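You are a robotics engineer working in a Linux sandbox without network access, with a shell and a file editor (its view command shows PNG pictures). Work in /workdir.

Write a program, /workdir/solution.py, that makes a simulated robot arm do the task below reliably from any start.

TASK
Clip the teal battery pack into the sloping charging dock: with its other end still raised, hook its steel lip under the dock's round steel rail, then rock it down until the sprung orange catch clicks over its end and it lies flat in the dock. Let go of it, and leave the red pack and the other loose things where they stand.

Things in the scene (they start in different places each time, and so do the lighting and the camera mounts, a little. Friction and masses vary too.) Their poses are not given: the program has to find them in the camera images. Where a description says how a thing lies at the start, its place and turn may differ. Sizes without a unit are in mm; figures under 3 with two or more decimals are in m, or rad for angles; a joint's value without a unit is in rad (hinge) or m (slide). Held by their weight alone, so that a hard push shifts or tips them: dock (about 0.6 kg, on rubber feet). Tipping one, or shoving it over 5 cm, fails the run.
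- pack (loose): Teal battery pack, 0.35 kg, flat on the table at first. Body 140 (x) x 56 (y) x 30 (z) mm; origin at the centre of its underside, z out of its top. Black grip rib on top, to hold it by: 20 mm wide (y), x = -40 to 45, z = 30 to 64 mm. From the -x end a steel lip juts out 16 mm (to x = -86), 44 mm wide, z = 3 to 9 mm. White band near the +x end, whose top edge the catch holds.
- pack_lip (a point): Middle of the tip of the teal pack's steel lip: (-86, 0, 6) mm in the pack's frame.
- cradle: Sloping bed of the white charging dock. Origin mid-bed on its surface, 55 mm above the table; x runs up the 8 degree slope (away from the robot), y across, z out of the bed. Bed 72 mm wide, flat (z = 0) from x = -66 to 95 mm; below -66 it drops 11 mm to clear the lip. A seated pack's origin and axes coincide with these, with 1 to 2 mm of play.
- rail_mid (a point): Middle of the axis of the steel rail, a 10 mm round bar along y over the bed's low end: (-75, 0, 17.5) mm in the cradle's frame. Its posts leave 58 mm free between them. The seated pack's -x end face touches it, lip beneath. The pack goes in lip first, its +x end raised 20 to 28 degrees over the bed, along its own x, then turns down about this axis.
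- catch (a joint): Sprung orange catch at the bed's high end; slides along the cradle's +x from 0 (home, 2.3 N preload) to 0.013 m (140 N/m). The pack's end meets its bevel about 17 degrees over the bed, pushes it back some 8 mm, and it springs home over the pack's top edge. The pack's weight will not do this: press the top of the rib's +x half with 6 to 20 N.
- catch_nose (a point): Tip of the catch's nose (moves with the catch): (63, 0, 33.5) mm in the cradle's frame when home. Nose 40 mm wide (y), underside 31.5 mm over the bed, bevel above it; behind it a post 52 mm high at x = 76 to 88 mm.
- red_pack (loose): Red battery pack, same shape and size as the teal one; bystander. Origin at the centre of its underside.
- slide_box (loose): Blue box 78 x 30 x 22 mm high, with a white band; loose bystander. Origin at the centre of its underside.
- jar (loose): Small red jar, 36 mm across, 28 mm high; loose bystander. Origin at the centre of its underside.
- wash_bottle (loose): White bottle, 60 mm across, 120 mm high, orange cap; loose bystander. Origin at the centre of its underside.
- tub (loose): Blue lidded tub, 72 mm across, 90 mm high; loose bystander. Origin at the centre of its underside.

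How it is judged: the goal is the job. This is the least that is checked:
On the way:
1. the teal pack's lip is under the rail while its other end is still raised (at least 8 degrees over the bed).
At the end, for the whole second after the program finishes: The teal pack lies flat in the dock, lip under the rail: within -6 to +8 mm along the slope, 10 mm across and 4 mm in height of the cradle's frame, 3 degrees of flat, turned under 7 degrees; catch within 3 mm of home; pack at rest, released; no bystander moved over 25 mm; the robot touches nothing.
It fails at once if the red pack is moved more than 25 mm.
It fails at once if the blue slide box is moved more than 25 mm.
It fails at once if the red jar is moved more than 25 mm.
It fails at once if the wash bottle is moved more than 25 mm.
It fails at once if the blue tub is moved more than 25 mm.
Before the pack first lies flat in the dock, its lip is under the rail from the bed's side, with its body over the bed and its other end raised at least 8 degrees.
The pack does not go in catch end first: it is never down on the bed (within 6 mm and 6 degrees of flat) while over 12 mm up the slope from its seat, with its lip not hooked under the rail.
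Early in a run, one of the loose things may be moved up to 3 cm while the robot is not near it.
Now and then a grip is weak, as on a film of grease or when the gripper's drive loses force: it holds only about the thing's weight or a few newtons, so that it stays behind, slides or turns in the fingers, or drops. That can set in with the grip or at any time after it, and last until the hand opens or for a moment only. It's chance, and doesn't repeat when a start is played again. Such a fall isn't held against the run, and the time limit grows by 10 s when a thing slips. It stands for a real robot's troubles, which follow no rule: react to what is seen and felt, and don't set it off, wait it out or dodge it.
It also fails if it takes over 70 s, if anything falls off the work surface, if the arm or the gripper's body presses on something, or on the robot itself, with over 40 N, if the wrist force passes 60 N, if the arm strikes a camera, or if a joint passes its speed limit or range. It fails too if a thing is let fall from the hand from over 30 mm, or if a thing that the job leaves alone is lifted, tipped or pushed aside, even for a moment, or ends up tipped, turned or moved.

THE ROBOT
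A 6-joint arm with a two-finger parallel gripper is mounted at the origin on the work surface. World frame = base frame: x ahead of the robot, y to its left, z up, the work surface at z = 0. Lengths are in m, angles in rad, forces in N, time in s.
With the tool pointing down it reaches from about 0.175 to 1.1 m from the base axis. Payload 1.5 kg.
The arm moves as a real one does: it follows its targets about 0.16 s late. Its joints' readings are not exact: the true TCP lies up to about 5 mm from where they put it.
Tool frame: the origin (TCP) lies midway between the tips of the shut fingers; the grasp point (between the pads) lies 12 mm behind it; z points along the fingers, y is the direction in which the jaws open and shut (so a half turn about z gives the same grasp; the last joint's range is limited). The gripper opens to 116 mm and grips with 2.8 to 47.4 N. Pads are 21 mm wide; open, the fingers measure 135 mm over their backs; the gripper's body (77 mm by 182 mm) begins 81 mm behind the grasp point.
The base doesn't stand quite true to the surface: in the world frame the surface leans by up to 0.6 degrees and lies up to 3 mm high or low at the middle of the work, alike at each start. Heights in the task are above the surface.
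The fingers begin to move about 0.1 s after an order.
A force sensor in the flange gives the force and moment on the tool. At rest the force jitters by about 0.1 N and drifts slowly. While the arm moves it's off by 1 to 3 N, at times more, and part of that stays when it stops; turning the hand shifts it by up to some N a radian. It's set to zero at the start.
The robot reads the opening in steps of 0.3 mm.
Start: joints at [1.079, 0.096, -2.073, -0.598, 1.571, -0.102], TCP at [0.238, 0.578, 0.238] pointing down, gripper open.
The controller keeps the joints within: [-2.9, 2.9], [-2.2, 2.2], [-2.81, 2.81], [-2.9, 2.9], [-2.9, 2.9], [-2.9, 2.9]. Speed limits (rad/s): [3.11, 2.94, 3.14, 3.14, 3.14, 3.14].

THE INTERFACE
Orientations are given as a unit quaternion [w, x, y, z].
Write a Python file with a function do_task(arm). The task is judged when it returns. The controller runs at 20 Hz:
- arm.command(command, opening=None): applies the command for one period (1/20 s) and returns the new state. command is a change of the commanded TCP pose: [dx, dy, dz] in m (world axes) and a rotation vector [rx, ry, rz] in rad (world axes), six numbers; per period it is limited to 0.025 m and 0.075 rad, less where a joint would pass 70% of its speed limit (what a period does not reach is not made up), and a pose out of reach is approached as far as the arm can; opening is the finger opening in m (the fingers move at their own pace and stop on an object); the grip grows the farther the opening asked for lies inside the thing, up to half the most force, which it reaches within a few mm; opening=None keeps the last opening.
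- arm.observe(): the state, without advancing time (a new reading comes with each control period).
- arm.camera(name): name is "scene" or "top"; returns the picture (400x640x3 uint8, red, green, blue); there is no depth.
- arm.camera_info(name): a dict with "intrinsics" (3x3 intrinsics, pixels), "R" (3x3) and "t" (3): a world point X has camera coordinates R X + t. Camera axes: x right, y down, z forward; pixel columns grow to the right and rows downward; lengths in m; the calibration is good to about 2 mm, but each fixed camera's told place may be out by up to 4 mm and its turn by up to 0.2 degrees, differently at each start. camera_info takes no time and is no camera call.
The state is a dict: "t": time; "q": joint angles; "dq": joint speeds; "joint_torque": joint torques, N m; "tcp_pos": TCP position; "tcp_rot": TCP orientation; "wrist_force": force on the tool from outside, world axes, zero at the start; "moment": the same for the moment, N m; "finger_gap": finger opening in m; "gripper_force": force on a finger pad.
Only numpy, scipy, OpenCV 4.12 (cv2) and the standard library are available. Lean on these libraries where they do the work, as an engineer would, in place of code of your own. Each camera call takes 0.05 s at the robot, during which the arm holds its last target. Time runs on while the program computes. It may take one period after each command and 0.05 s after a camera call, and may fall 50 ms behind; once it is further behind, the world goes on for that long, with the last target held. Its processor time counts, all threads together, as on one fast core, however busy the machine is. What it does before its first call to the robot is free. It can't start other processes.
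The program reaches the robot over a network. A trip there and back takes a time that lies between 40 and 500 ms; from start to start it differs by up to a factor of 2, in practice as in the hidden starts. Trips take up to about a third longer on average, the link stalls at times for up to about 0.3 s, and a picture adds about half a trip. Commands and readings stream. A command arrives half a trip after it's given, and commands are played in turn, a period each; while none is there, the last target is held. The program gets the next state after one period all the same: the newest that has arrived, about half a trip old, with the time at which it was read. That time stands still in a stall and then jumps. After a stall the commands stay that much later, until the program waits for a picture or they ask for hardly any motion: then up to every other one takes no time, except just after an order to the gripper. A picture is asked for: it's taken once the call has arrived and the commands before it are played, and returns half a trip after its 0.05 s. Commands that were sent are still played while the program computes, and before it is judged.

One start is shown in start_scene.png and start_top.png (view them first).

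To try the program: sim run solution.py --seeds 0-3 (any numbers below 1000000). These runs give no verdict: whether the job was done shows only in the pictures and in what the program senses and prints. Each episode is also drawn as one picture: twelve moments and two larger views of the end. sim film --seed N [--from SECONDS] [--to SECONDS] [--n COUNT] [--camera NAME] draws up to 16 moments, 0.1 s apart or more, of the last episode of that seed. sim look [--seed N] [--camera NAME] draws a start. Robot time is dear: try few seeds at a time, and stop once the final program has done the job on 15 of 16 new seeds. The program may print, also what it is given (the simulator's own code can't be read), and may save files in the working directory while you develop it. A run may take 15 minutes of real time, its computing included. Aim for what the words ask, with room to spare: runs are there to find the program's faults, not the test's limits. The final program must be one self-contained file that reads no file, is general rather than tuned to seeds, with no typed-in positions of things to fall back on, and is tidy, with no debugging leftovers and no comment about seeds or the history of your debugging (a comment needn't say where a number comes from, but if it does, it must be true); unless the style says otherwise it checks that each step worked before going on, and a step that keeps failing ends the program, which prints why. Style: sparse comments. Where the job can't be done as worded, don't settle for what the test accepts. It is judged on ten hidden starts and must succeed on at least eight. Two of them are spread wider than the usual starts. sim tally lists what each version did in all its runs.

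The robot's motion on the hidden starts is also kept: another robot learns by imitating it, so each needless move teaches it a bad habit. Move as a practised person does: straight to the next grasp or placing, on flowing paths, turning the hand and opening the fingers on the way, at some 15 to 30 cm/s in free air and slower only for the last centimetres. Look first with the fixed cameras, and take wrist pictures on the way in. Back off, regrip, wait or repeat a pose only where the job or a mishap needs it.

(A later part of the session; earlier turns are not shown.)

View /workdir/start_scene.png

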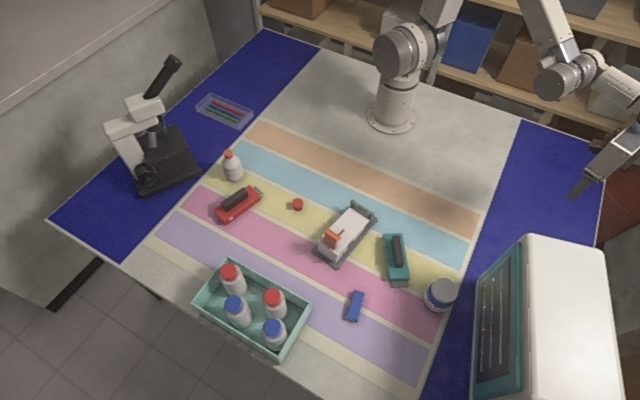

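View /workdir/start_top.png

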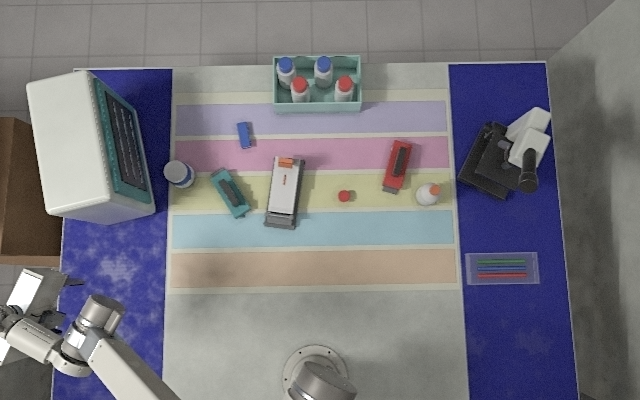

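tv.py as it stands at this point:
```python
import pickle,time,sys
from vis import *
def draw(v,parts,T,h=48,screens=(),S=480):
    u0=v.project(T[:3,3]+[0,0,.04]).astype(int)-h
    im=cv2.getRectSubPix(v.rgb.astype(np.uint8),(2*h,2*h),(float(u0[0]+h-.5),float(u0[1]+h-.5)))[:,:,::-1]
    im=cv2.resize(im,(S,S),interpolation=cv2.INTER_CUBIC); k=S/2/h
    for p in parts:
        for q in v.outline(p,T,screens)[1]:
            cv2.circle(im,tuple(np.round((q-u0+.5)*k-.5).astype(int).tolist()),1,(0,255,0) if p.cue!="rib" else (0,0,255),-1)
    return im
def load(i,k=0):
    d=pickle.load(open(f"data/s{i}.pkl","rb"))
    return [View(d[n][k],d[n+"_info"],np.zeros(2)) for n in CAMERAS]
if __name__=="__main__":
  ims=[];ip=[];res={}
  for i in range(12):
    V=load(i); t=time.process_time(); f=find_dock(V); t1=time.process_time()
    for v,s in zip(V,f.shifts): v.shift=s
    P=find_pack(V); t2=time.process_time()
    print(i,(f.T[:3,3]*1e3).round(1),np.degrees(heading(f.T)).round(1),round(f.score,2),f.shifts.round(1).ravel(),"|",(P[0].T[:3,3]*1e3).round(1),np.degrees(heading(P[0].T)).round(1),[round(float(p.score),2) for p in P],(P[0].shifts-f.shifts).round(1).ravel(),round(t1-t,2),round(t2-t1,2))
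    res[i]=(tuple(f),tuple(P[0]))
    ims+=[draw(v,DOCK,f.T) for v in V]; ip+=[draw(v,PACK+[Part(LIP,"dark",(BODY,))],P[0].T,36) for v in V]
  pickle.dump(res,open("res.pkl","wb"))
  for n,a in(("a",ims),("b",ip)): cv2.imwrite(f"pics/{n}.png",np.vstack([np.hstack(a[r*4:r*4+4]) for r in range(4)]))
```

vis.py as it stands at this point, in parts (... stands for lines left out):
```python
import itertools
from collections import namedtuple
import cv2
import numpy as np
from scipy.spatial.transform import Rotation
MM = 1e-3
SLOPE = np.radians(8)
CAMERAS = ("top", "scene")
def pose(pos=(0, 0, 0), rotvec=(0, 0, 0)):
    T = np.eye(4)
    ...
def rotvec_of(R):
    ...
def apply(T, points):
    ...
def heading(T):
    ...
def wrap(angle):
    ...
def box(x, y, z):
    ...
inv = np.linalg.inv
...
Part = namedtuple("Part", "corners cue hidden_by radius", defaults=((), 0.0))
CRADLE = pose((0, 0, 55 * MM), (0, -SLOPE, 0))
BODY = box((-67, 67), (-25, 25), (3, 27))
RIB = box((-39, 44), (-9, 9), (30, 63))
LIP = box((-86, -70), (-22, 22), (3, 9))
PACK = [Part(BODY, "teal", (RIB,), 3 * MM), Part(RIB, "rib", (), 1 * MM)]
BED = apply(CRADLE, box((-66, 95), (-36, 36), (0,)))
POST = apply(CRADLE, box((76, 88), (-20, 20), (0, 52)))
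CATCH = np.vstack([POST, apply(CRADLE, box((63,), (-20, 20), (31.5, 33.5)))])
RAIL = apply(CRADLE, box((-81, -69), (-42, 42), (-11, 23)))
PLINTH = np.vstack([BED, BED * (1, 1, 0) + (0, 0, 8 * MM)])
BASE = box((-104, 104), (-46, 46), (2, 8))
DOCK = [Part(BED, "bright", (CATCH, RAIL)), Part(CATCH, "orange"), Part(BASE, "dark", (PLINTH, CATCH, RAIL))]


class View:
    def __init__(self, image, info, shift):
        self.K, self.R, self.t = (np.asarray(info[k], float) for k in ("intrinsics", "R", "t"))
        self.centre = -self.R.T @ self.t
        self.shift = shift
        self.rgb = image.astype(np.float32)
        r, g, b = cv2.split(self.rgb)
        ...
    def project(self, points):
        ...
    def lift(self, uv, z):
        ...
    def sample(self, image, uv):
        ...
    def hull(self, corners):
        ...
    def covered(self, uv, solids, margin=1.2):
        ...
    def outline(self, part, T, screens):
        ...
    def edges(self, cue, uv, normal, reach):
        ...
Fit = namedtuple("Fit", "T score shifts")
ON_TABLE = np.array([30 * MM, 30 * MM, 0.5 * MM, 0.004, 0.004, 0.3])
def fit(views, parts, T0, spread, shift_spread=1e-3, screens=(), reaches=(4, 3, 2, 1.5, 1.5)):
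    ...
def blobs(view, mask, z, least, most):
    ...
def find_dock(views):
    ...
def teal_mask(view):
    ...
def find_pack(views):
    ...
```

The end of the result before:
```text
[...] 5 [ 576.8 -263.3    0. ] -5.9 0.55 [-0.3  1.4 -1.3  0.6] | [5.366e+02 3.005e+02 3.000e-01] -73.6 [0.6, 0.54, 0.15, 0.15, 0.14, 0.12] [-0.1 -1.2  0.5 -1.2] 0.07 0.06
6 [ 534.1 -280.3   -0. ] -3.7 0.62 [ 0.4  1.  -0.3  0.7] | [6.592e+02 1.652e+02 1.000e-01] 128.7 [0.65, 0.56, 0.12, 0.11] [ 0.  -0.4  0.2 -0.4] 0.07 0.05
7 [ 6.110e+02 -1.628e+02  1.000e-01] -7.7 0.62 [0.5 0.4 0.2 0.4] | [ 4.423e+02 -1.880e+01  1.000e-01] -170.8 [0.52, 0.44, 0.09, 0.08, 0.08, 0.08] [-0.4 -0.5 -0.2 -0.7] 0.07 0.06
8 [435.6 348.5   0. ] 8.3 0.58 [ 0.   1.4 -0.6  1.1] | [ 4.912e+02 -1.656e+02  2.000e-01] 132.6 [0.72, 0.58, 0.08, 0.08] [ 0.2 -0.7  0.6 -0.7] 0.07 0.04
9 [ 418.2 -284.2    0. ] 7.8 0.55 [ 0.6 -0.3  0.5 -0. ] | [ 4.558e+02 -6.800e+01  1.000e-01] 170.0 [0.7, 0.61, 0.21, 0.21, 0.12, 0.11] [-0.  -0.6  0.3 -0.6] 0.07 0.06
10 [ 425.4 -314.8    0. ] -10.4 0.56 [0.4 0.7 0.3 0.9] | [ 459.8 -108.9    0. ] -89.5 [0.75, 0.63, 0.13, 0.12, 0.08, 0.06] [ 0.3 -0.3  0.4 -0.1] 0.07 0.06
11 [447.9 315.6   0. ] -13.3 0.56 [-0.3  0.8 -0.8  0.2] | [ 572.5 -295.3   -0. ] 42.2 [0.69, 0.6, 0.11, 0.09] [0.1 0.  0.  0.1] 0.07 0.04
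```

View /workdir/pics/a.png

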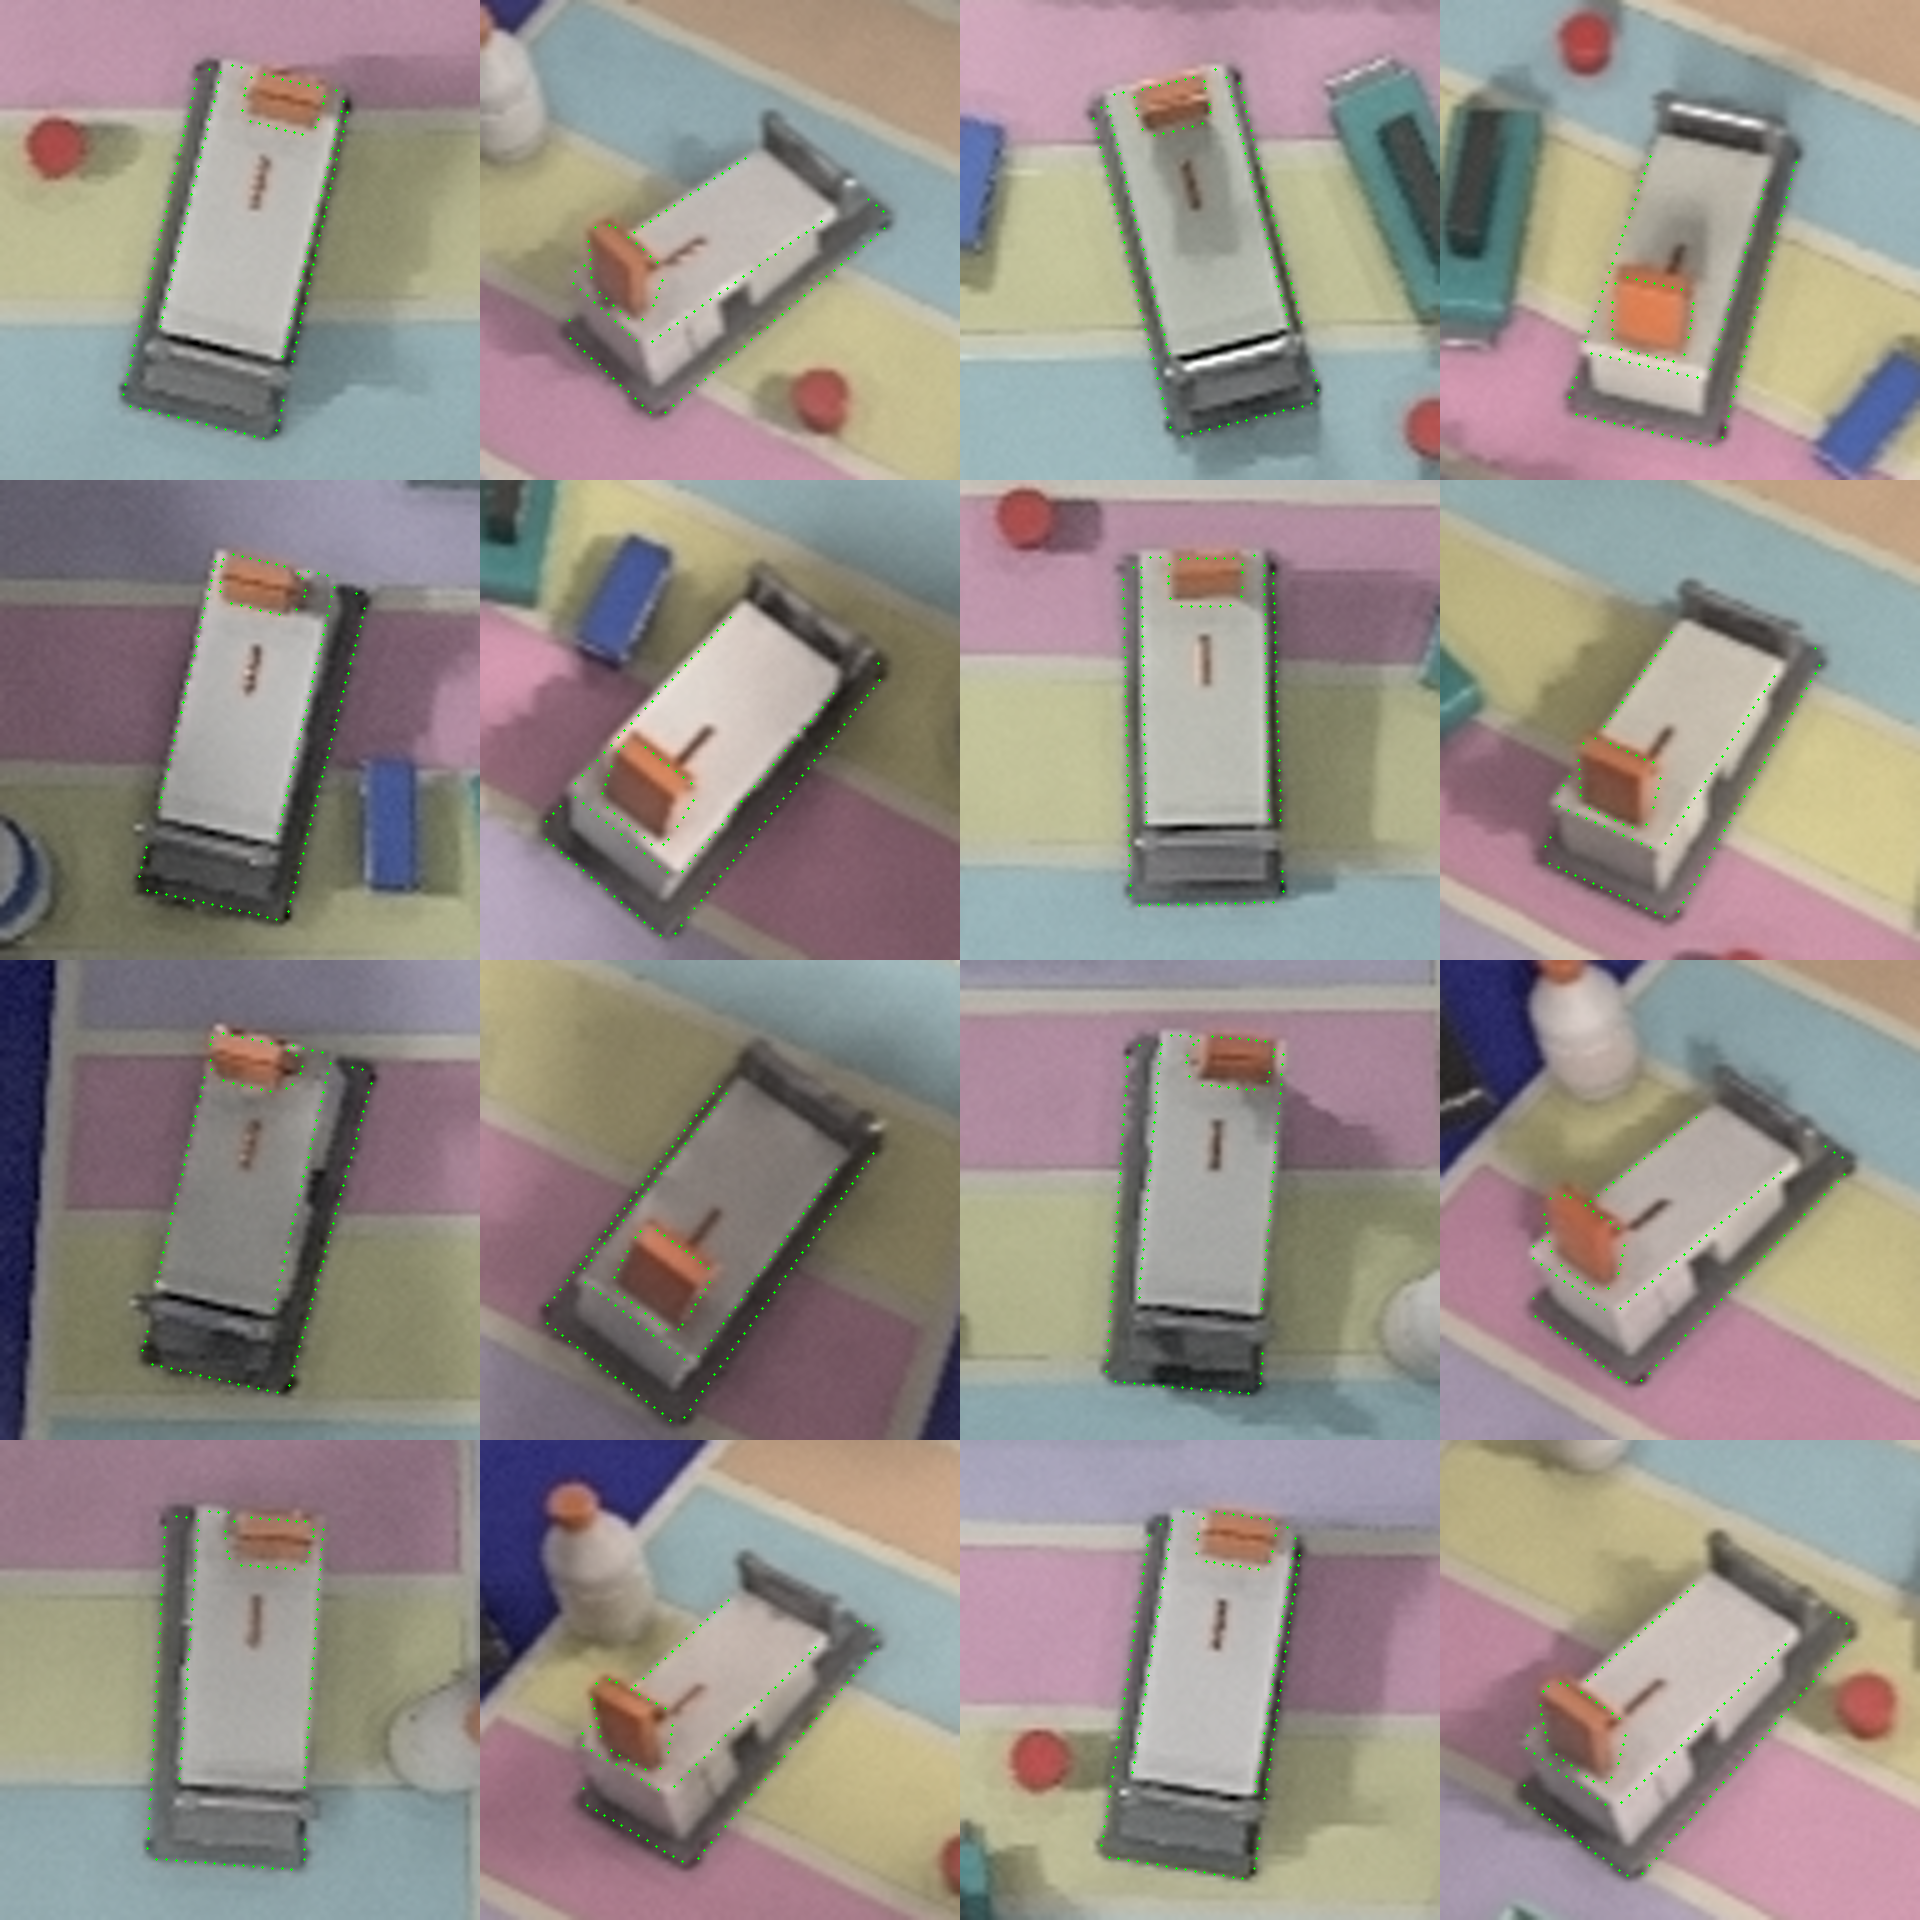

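```bash
cd /workdir; cat > rect.py <<'E'
from tv import *
res=pickle.load(open("res.pkl","rb"))
def rect(cam,F,which=0,sel=range(12),k=4):
    xs=np.arange(-120,120,1/k); ys=np.arange(-60,60,1/k)
    X,Y=np.meshgrid(xs,ys); P=np.stack([X,Y,0*X],-1)*MM; acc=0
    for i in sel:
        T,_,sh=res[i][which]; v=load(i)[cam]; v.shift=sh[cam]
        acc=acc+v.sample(v.rgb,v.project(apply(T@F,P)))
    im=np.clip(acc/len(sel),0,255).astype(np.uint8)[:,:,::-1].copy()
    for x in range(-120,120,10):
        for y in range(-60,60,10): cv2.circle(im,((x+120)*k,(y+60)*k),2 if x%50==0 and y%50==0 else 1,(0,255,0),-1)
    return im
rows=[np.hstack([rect(c,F) for c in(0,1)]) for F in(CRADLE,pose((0,0,.008)),CRADLE@pose((0,0,.0175)))]
rows.append(np.hstack([rect(1,CRADLE@pose((0,.036,0),(np.pi/2,0,0)),sel=[0,5,6,7,9,10]),rect(0,pose((0,0,.03)),1)]))
cv2.imwrite("pics/r.png",np.vstack(rows))
E
python3 rect.py
```

View /workdir/pics/r.png

View /workdir/pics/b.png

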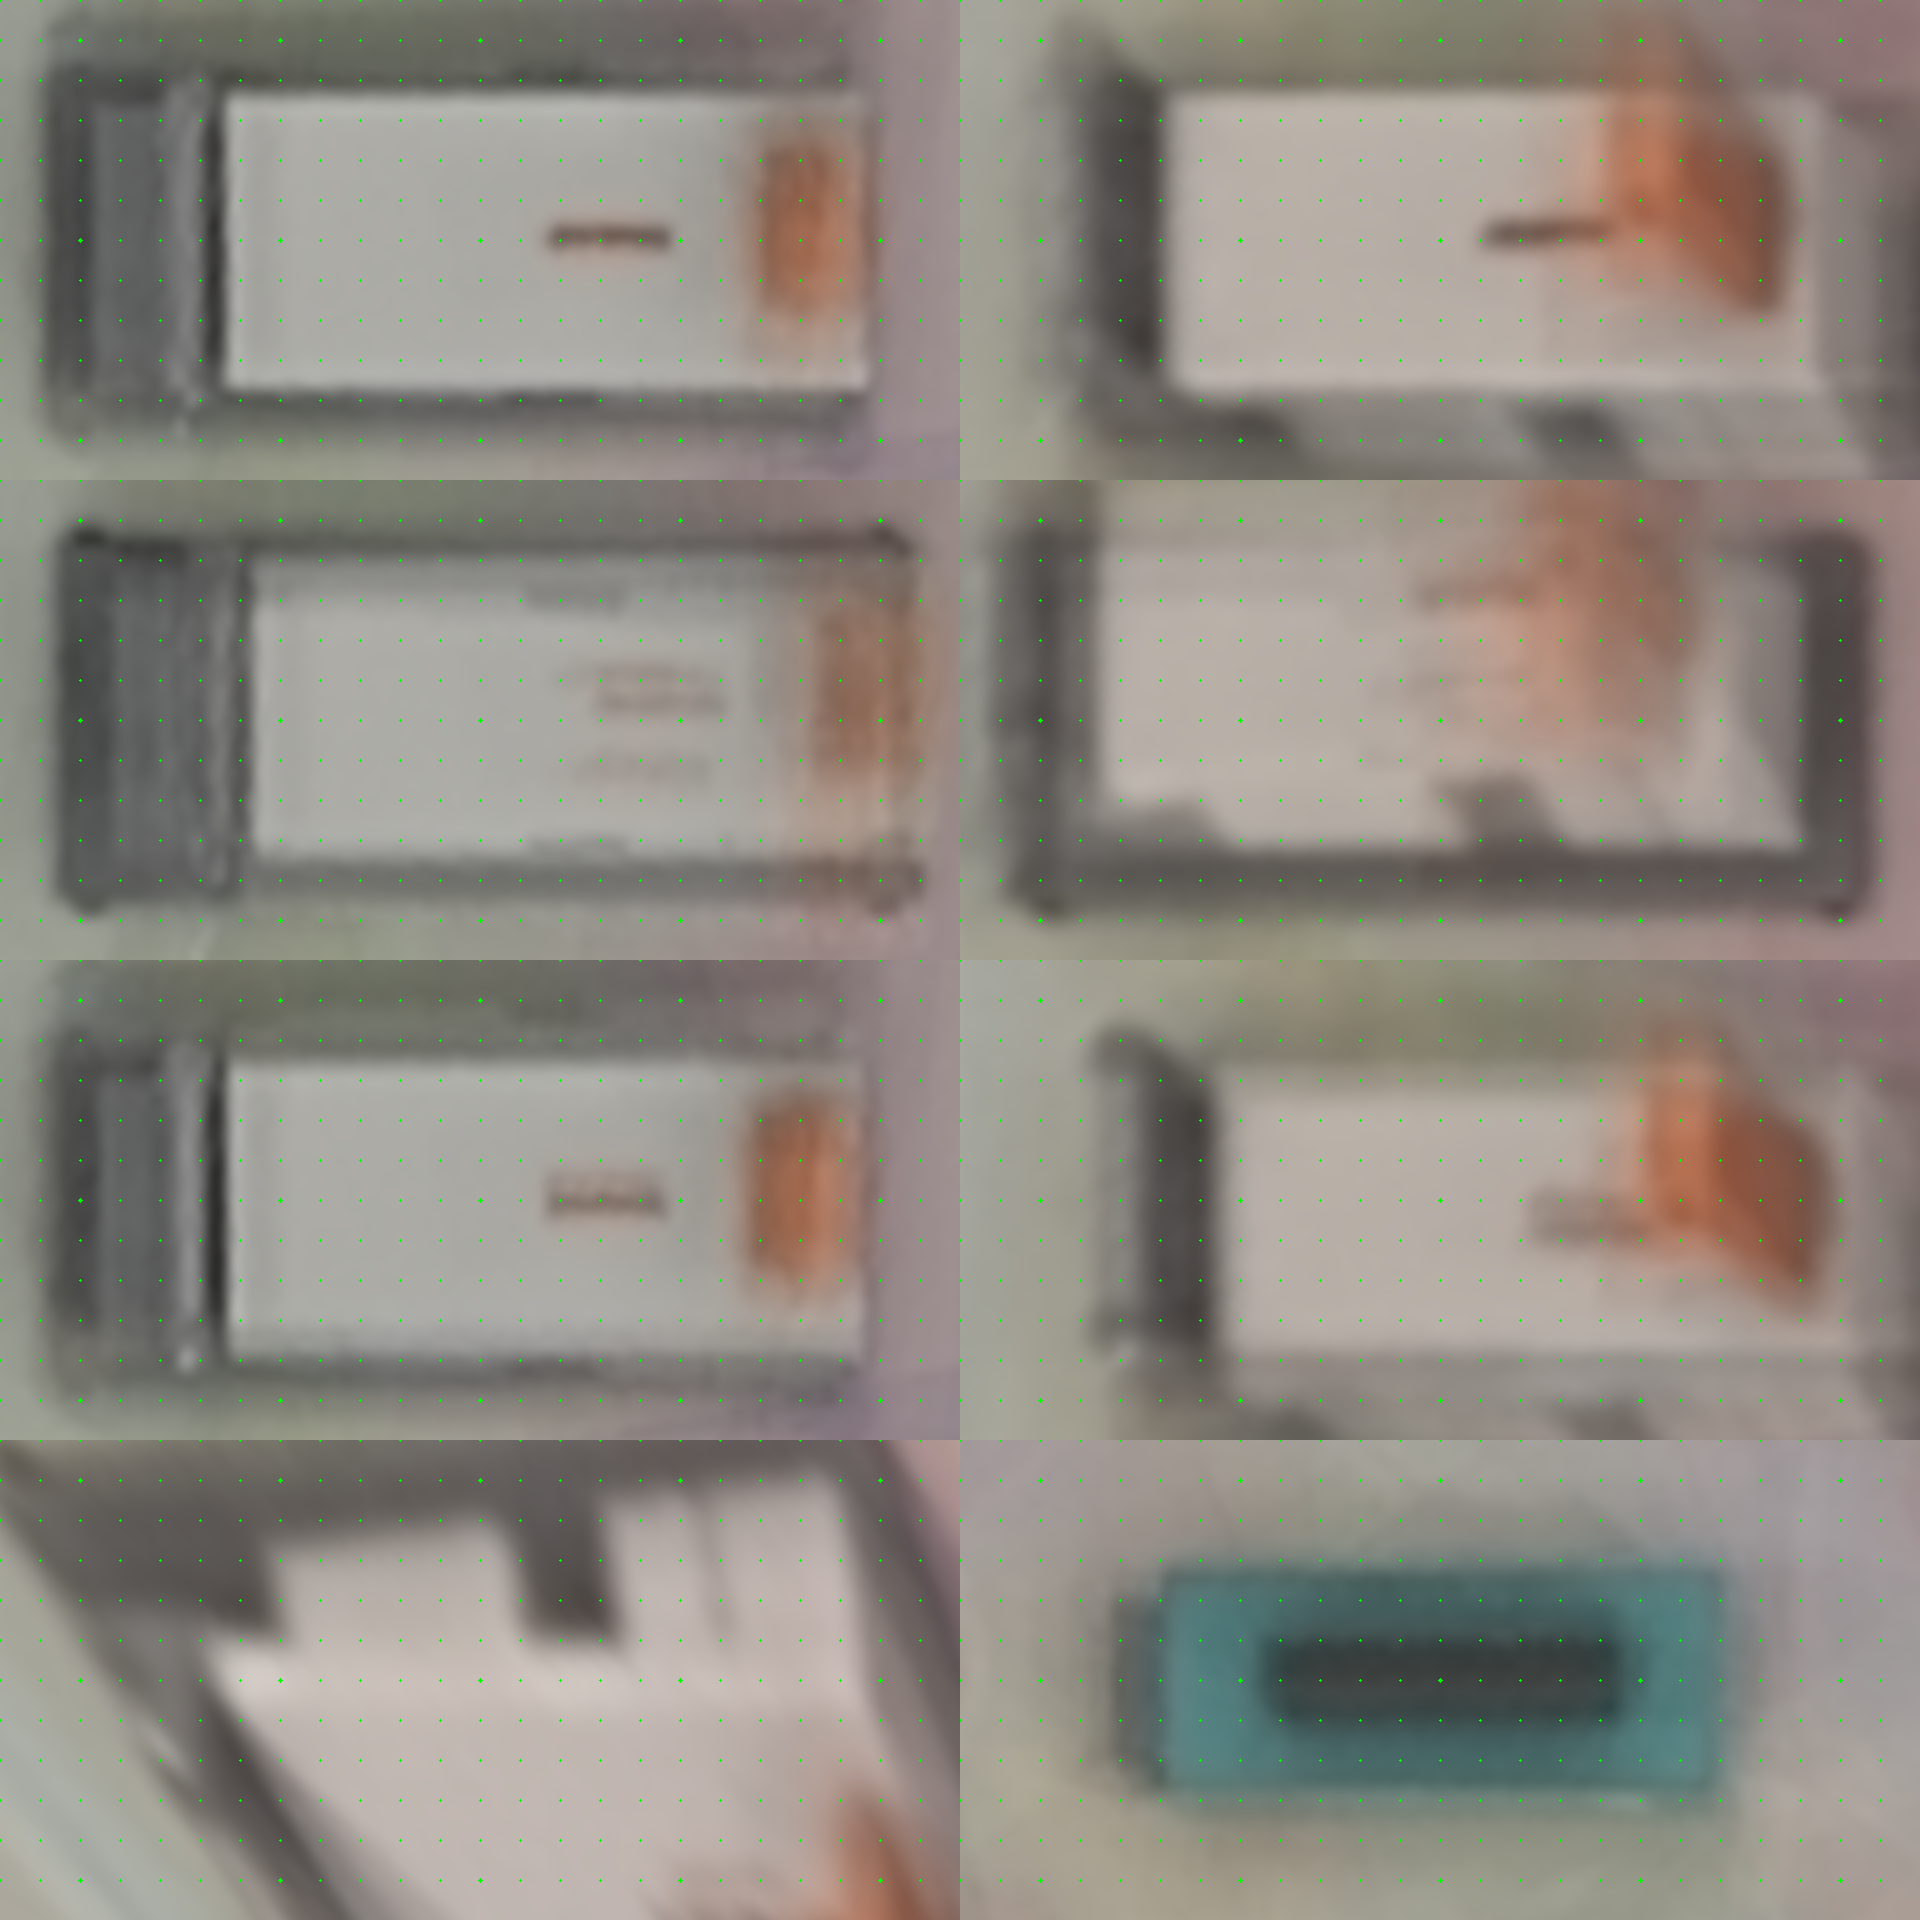

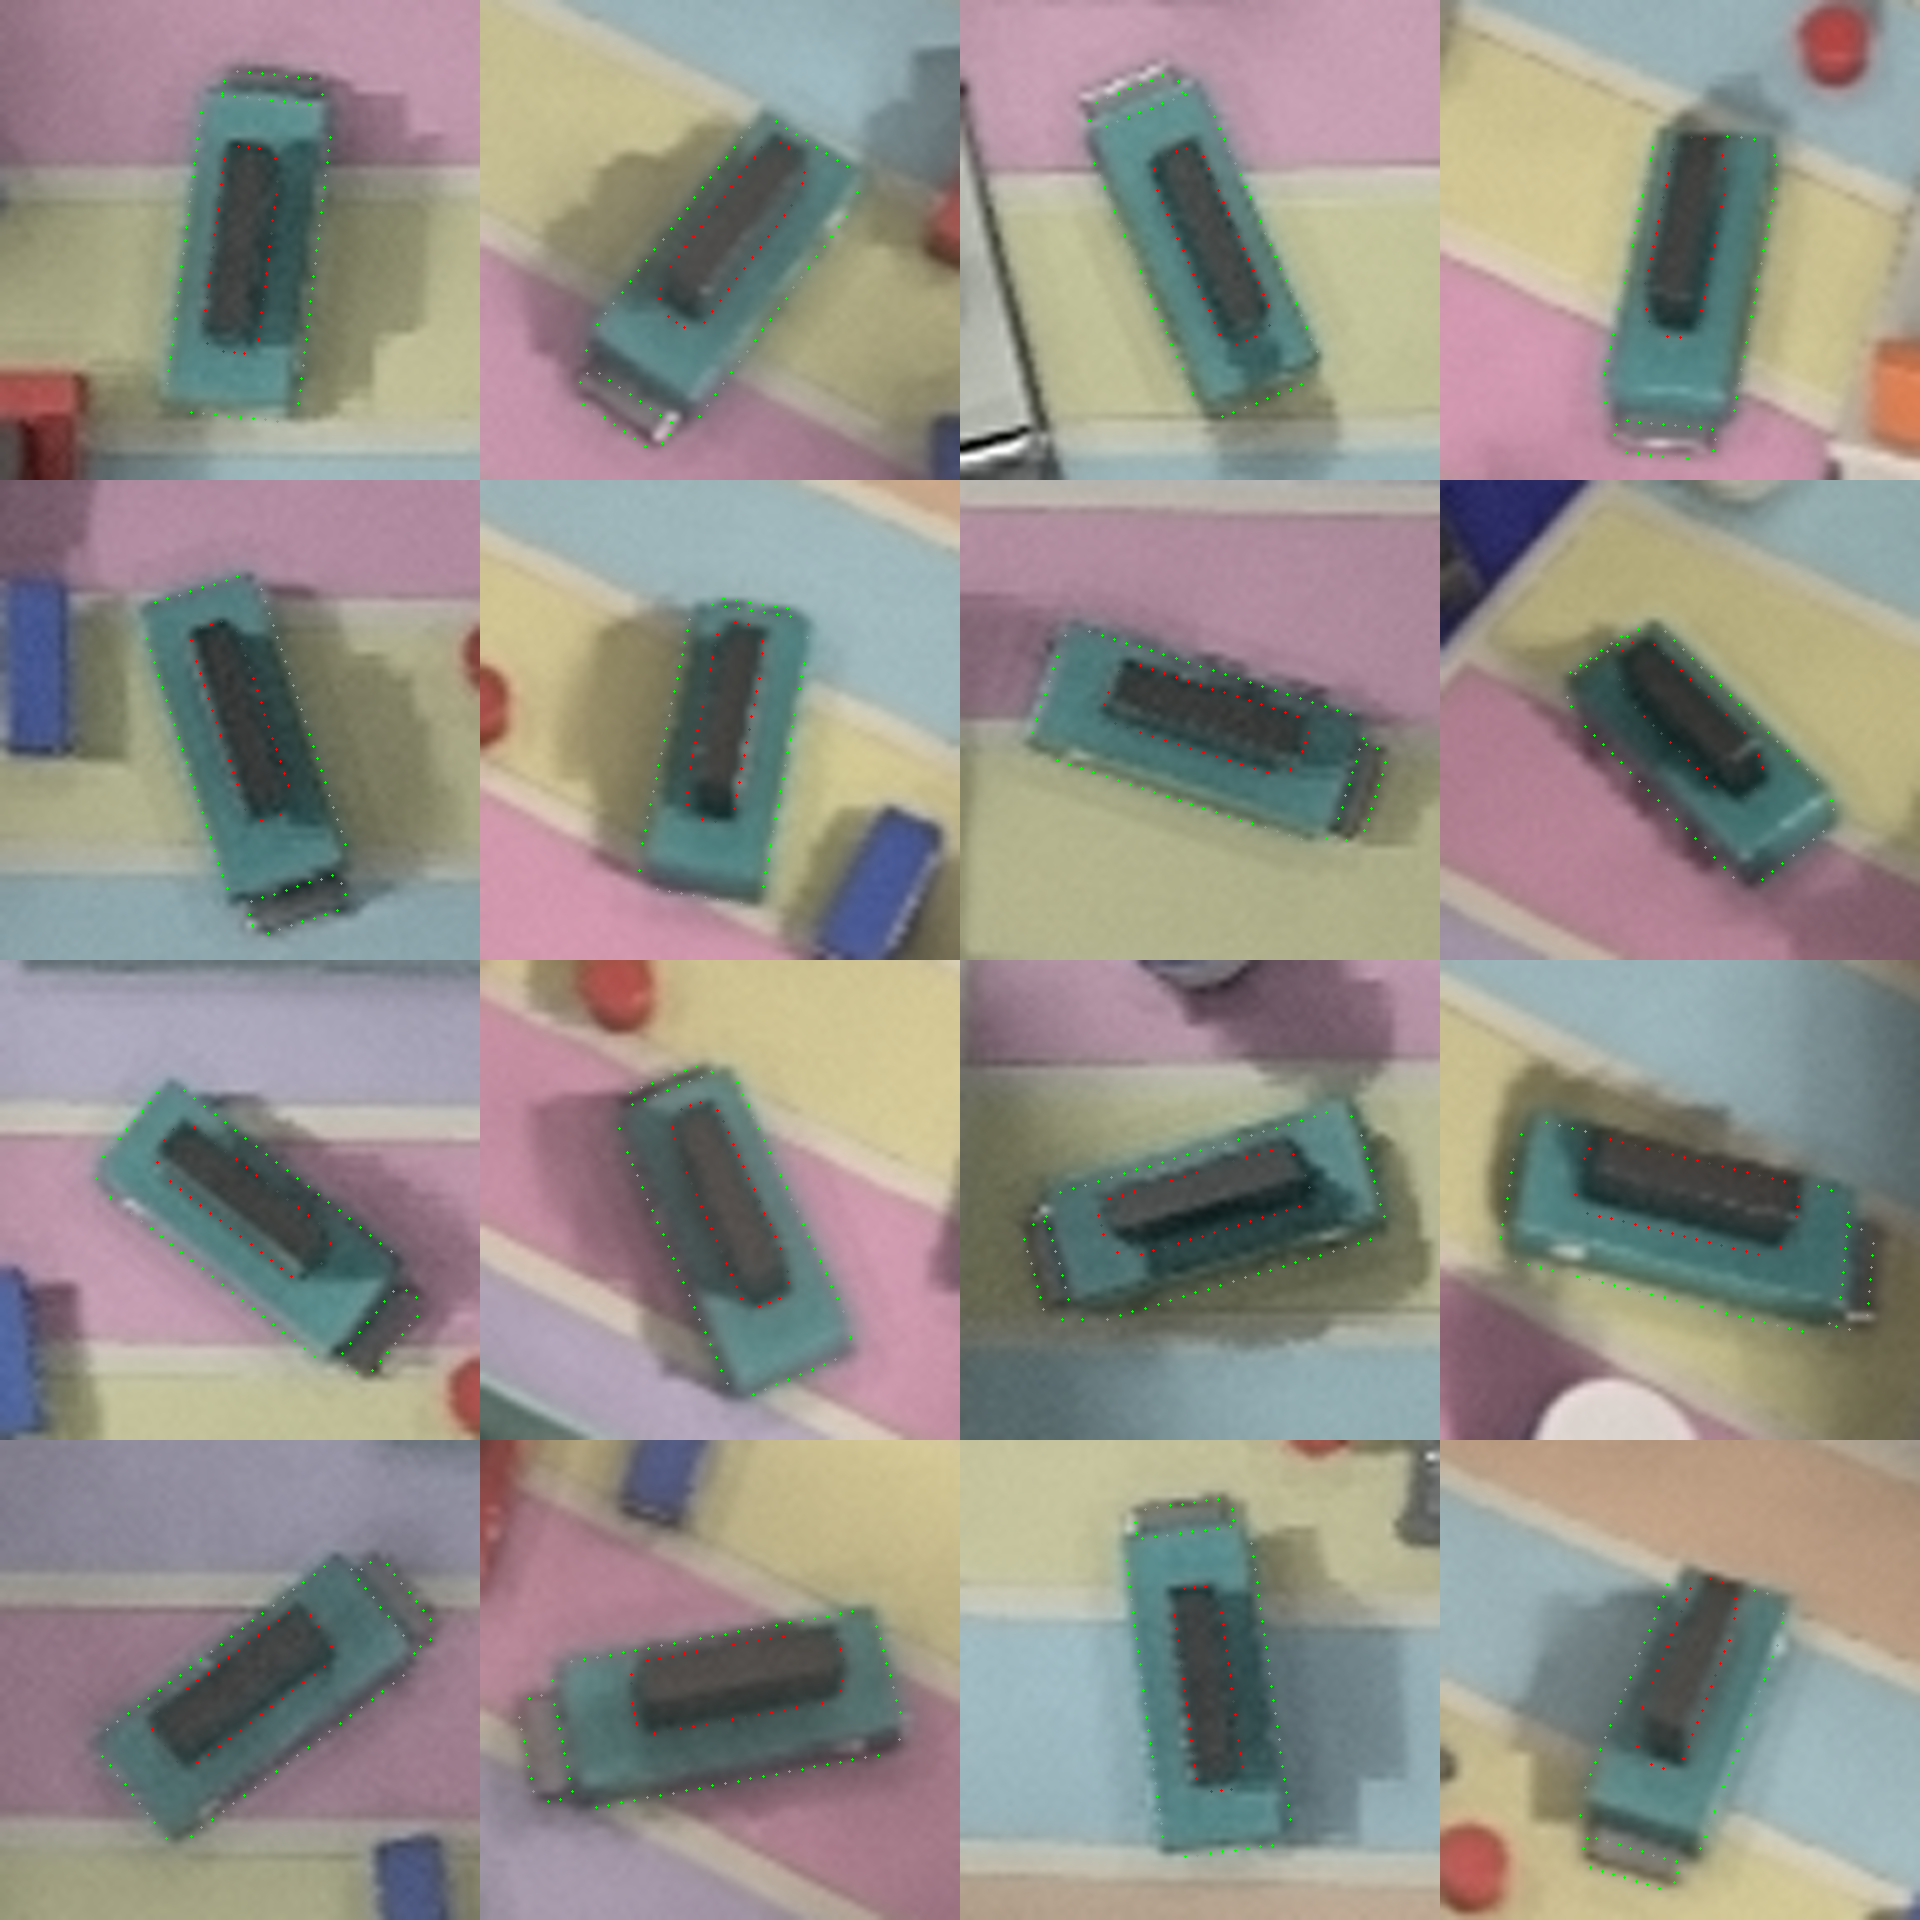

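```bash
cd /workdir; python3 - <<'E'
s=open("vis.py").read()
a=s.index("RAIL = "); b=s.index("class View")
s=s[:a]+'''RAIL = apply(CRADLE, box((-79, -73), (-42, 42), (14, 21)))
MARK = apply(CRADLE, box((15, 45), (-2.5, 2.5), (0.5,)))
PLINTH = np.vstack([BED, BED * (1, 1, 0) + (0, 0, 8 * MM)])
BASE = box((-108, 110), (-46, 46), (2, 8))
DOCK = [Part(BED, "bright", (CATCH, RAIL)), Part(MARK, "dark", (CATCH,)), Part(POST, "orange", (NOSE,)),
        Part(BASE, "dark", (PLINTH, CATCH, RAIL))]


'''+s[b:]
s=s.replace('''CATCH = np.vstack([POST, apply(CRADLE, box((63,), (-20, 20), (31.5, 33.5)))])''','''NOSE = apply(CRADLE, box((63, 76), (-20, 20), (31.5, 40)))
CATCH = np.vstack([POST, NOSE])''')
open("vis.py","w").write(s)
E
cat > cal.py <<'E'
from tv import *
import vis
from scipy.optimize import minimize
res=pickle.load(open("res.pkl","rb")); Vs=[load(i) for i in range(12)]
def parts(p):
    return [DOCK[0],Part(apply(CRADLE,box((p[0],p[1]),(-p[2],p[2]),(p[3],))),"dark",(CATCH,)),DOCK[2],Part(box((p[4],p[5]),(-p[6],p[6]),(p[7],p[8])),"dark",(PLINTH,CATCH,RAIL))]
def sc(p): return np.mean([fit(Vs[i],parts(p),res[i][0][0],ON_TABLE,1.2,reaches=(3,2,1.5,1.5)).score for i in range(12)])
p=np.array([15,45,2.5,.5,-108,110,46,2,8.]);b=sc(p)
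for st in(2,1,1,.5):
    for k in range(9):
        for s in(st,-st):
            q=p.copy();q[k]+=s;c=sc(q)
            if c>b+5e-4:p,b=q,c
    print(p,b)
E
OMP_NUM_THREADS=1 python3 cal.py; python3 tv.py; python3 rect.py
```

View /workdir/pics/r.png

```text
[  13.    45.     2.5    2.5 -106.   108.    46.     2.    10. ] 0.7180127553996004
[  13.    45.     2.5    2.5 -107.   108.    46.     2.    10. ] 0.7221705075594812
[  13.    45.     2.5    2.5 -107.   108.    46.     2.    10. ] 0.7221705075594812
[  13.    45.     2.5    2.5 -107.5  108.    46.     1.5   10. ] 0.7240766898956493
0 [ 5.194e+02 -1.842e+02  1.000e-01] -14.1 0.73 [-0.  -1.5  0.6 -1.4] | [5.628e+02 1.124e+02 1.000e-01] 173.7 [0.55, 0.44, 0.11, 0.1, 0.08, 0.08] [-0.2 -0.2 -0.1 -0.3] 0.17 0.07
1 [535.7  -8.8  -0. ] 12.8 0.81 [-1.2  0.2 -1.   0.5] | [ 5.636e+02 -1.385e+02 -1.000e-01] -158.9 [0.86, 0.8, 0.16, 0.12, 0.09, 0.09] [ 0.1  0.4 -0.1  0.5] 0.09 0.07
2 [6.226e+02 2.003e+02 1.000e-01] -11.8 0.69 [ 0.7 -1.3  1.1 -0.8] | [539.7  17.6  -0. ] 19.0 [0.66, 0.53, 0.1, 0.09, 0.08, 0.06] [-0.1  0.3 -0.3  0.3] 0.09 0.06
3 [562.5 -72.   -0. ] 2.3 0.74 [ 0.4 -0.4  0.4  0.3] | [ 5.979e+02 -2.801e+02 -1.000e-01] 72.8 [0.76, 0.64, 0.14, 0.14, 0.08, 0.08] [0.2 0.3 0.  0.4] 0.09 0.06
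4 [601.7 298.4   0. ] -12.3 0.7 [ 0.8 -0.2  0.3 -0.9] | [ 6.579e+02 -1.000e-01 -1.000e-01] 51.8 [0.62, 0.53, 0.09, 0.08, 0.08, 0.07] [-0.   0.6 -0.3  0.5] 0.09 0.07
5 [ 5.749e+02 -2.639e+02 -1.000e-01] -6.2 0.65 [-0.3 -0.1 -0.5  0.1] | [5.356e+02 2.993e+02 1.000e-01] -73.5 [0.61, 0.54, 0.14, 0.13, 0.11, 0.09] [-0.1 -0.3  0.1 -0.3] 0.09 0.06
6 [ 5.350e+02 -2.811e+02 -1.000e-01] -3.8 0.72 [0.3 0.2 0.  0.7] | [658.3 164.5   0. ] 128.7 [0.65, 0.56, 0.13, 0.12] [ 0.1  0.   0.  -0. ] 0.09 0.05
7 [ 610.5 -163.5    0. ] -7.8 0.69 [ 0.5 -0.7  0.6 -0.1] | [441.3 -19.2   0. ] -170.8 [0.53, 0.43, 0.1, 0.09, 0.09, 0.08] [-0.5  0.1 -0.6 -0.1] 0.09 0.07
8 [433.5 347.5  -0. ] 8.3 0.71 [-0.3  0.2 -0.3  0.4] | [ 490.3 -166.6   -0. ] 132.6 [0.73, 0.6, 0.08, 0.06] [ 0.4 -0.   0.4  0.3] 0.09 0.04
9 [ 416.3 -284.8    0. ] 7.7 0.64 [ 0.4 -0.9  1.1 -0.6] | [456.  -68.6   0. ] 170.0 [0.71, 0.61, 0.18, 0.17, 0.12, 0.11] [-0.  -0.1  0.  -0.1] 0.09 0.06
10 [ 4.254e+02 -3.152e+02 -1.000e-01] -10.4 0.66 [0.4 0.4 0.4 0.8] | [ 459.3 -109.1    0. ] -89.6 [0.75, 0.63, 0.13, 0.12, 0.08, 0.06] [ 0.2 -0.1  0.3  0. ] 0.09 0.07
11 [445.  315.7  -0. ] -13.4 0.66 [-0.1 -0.1 -0.3 -0.1] | [ 5.718e+02 -2.954e+02 -1.000e-01] 42.1 [0.69, 0.59, 0.11, 0.1] [-0.2  0.6 -0.5  0.5] 0.09 0.04
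```

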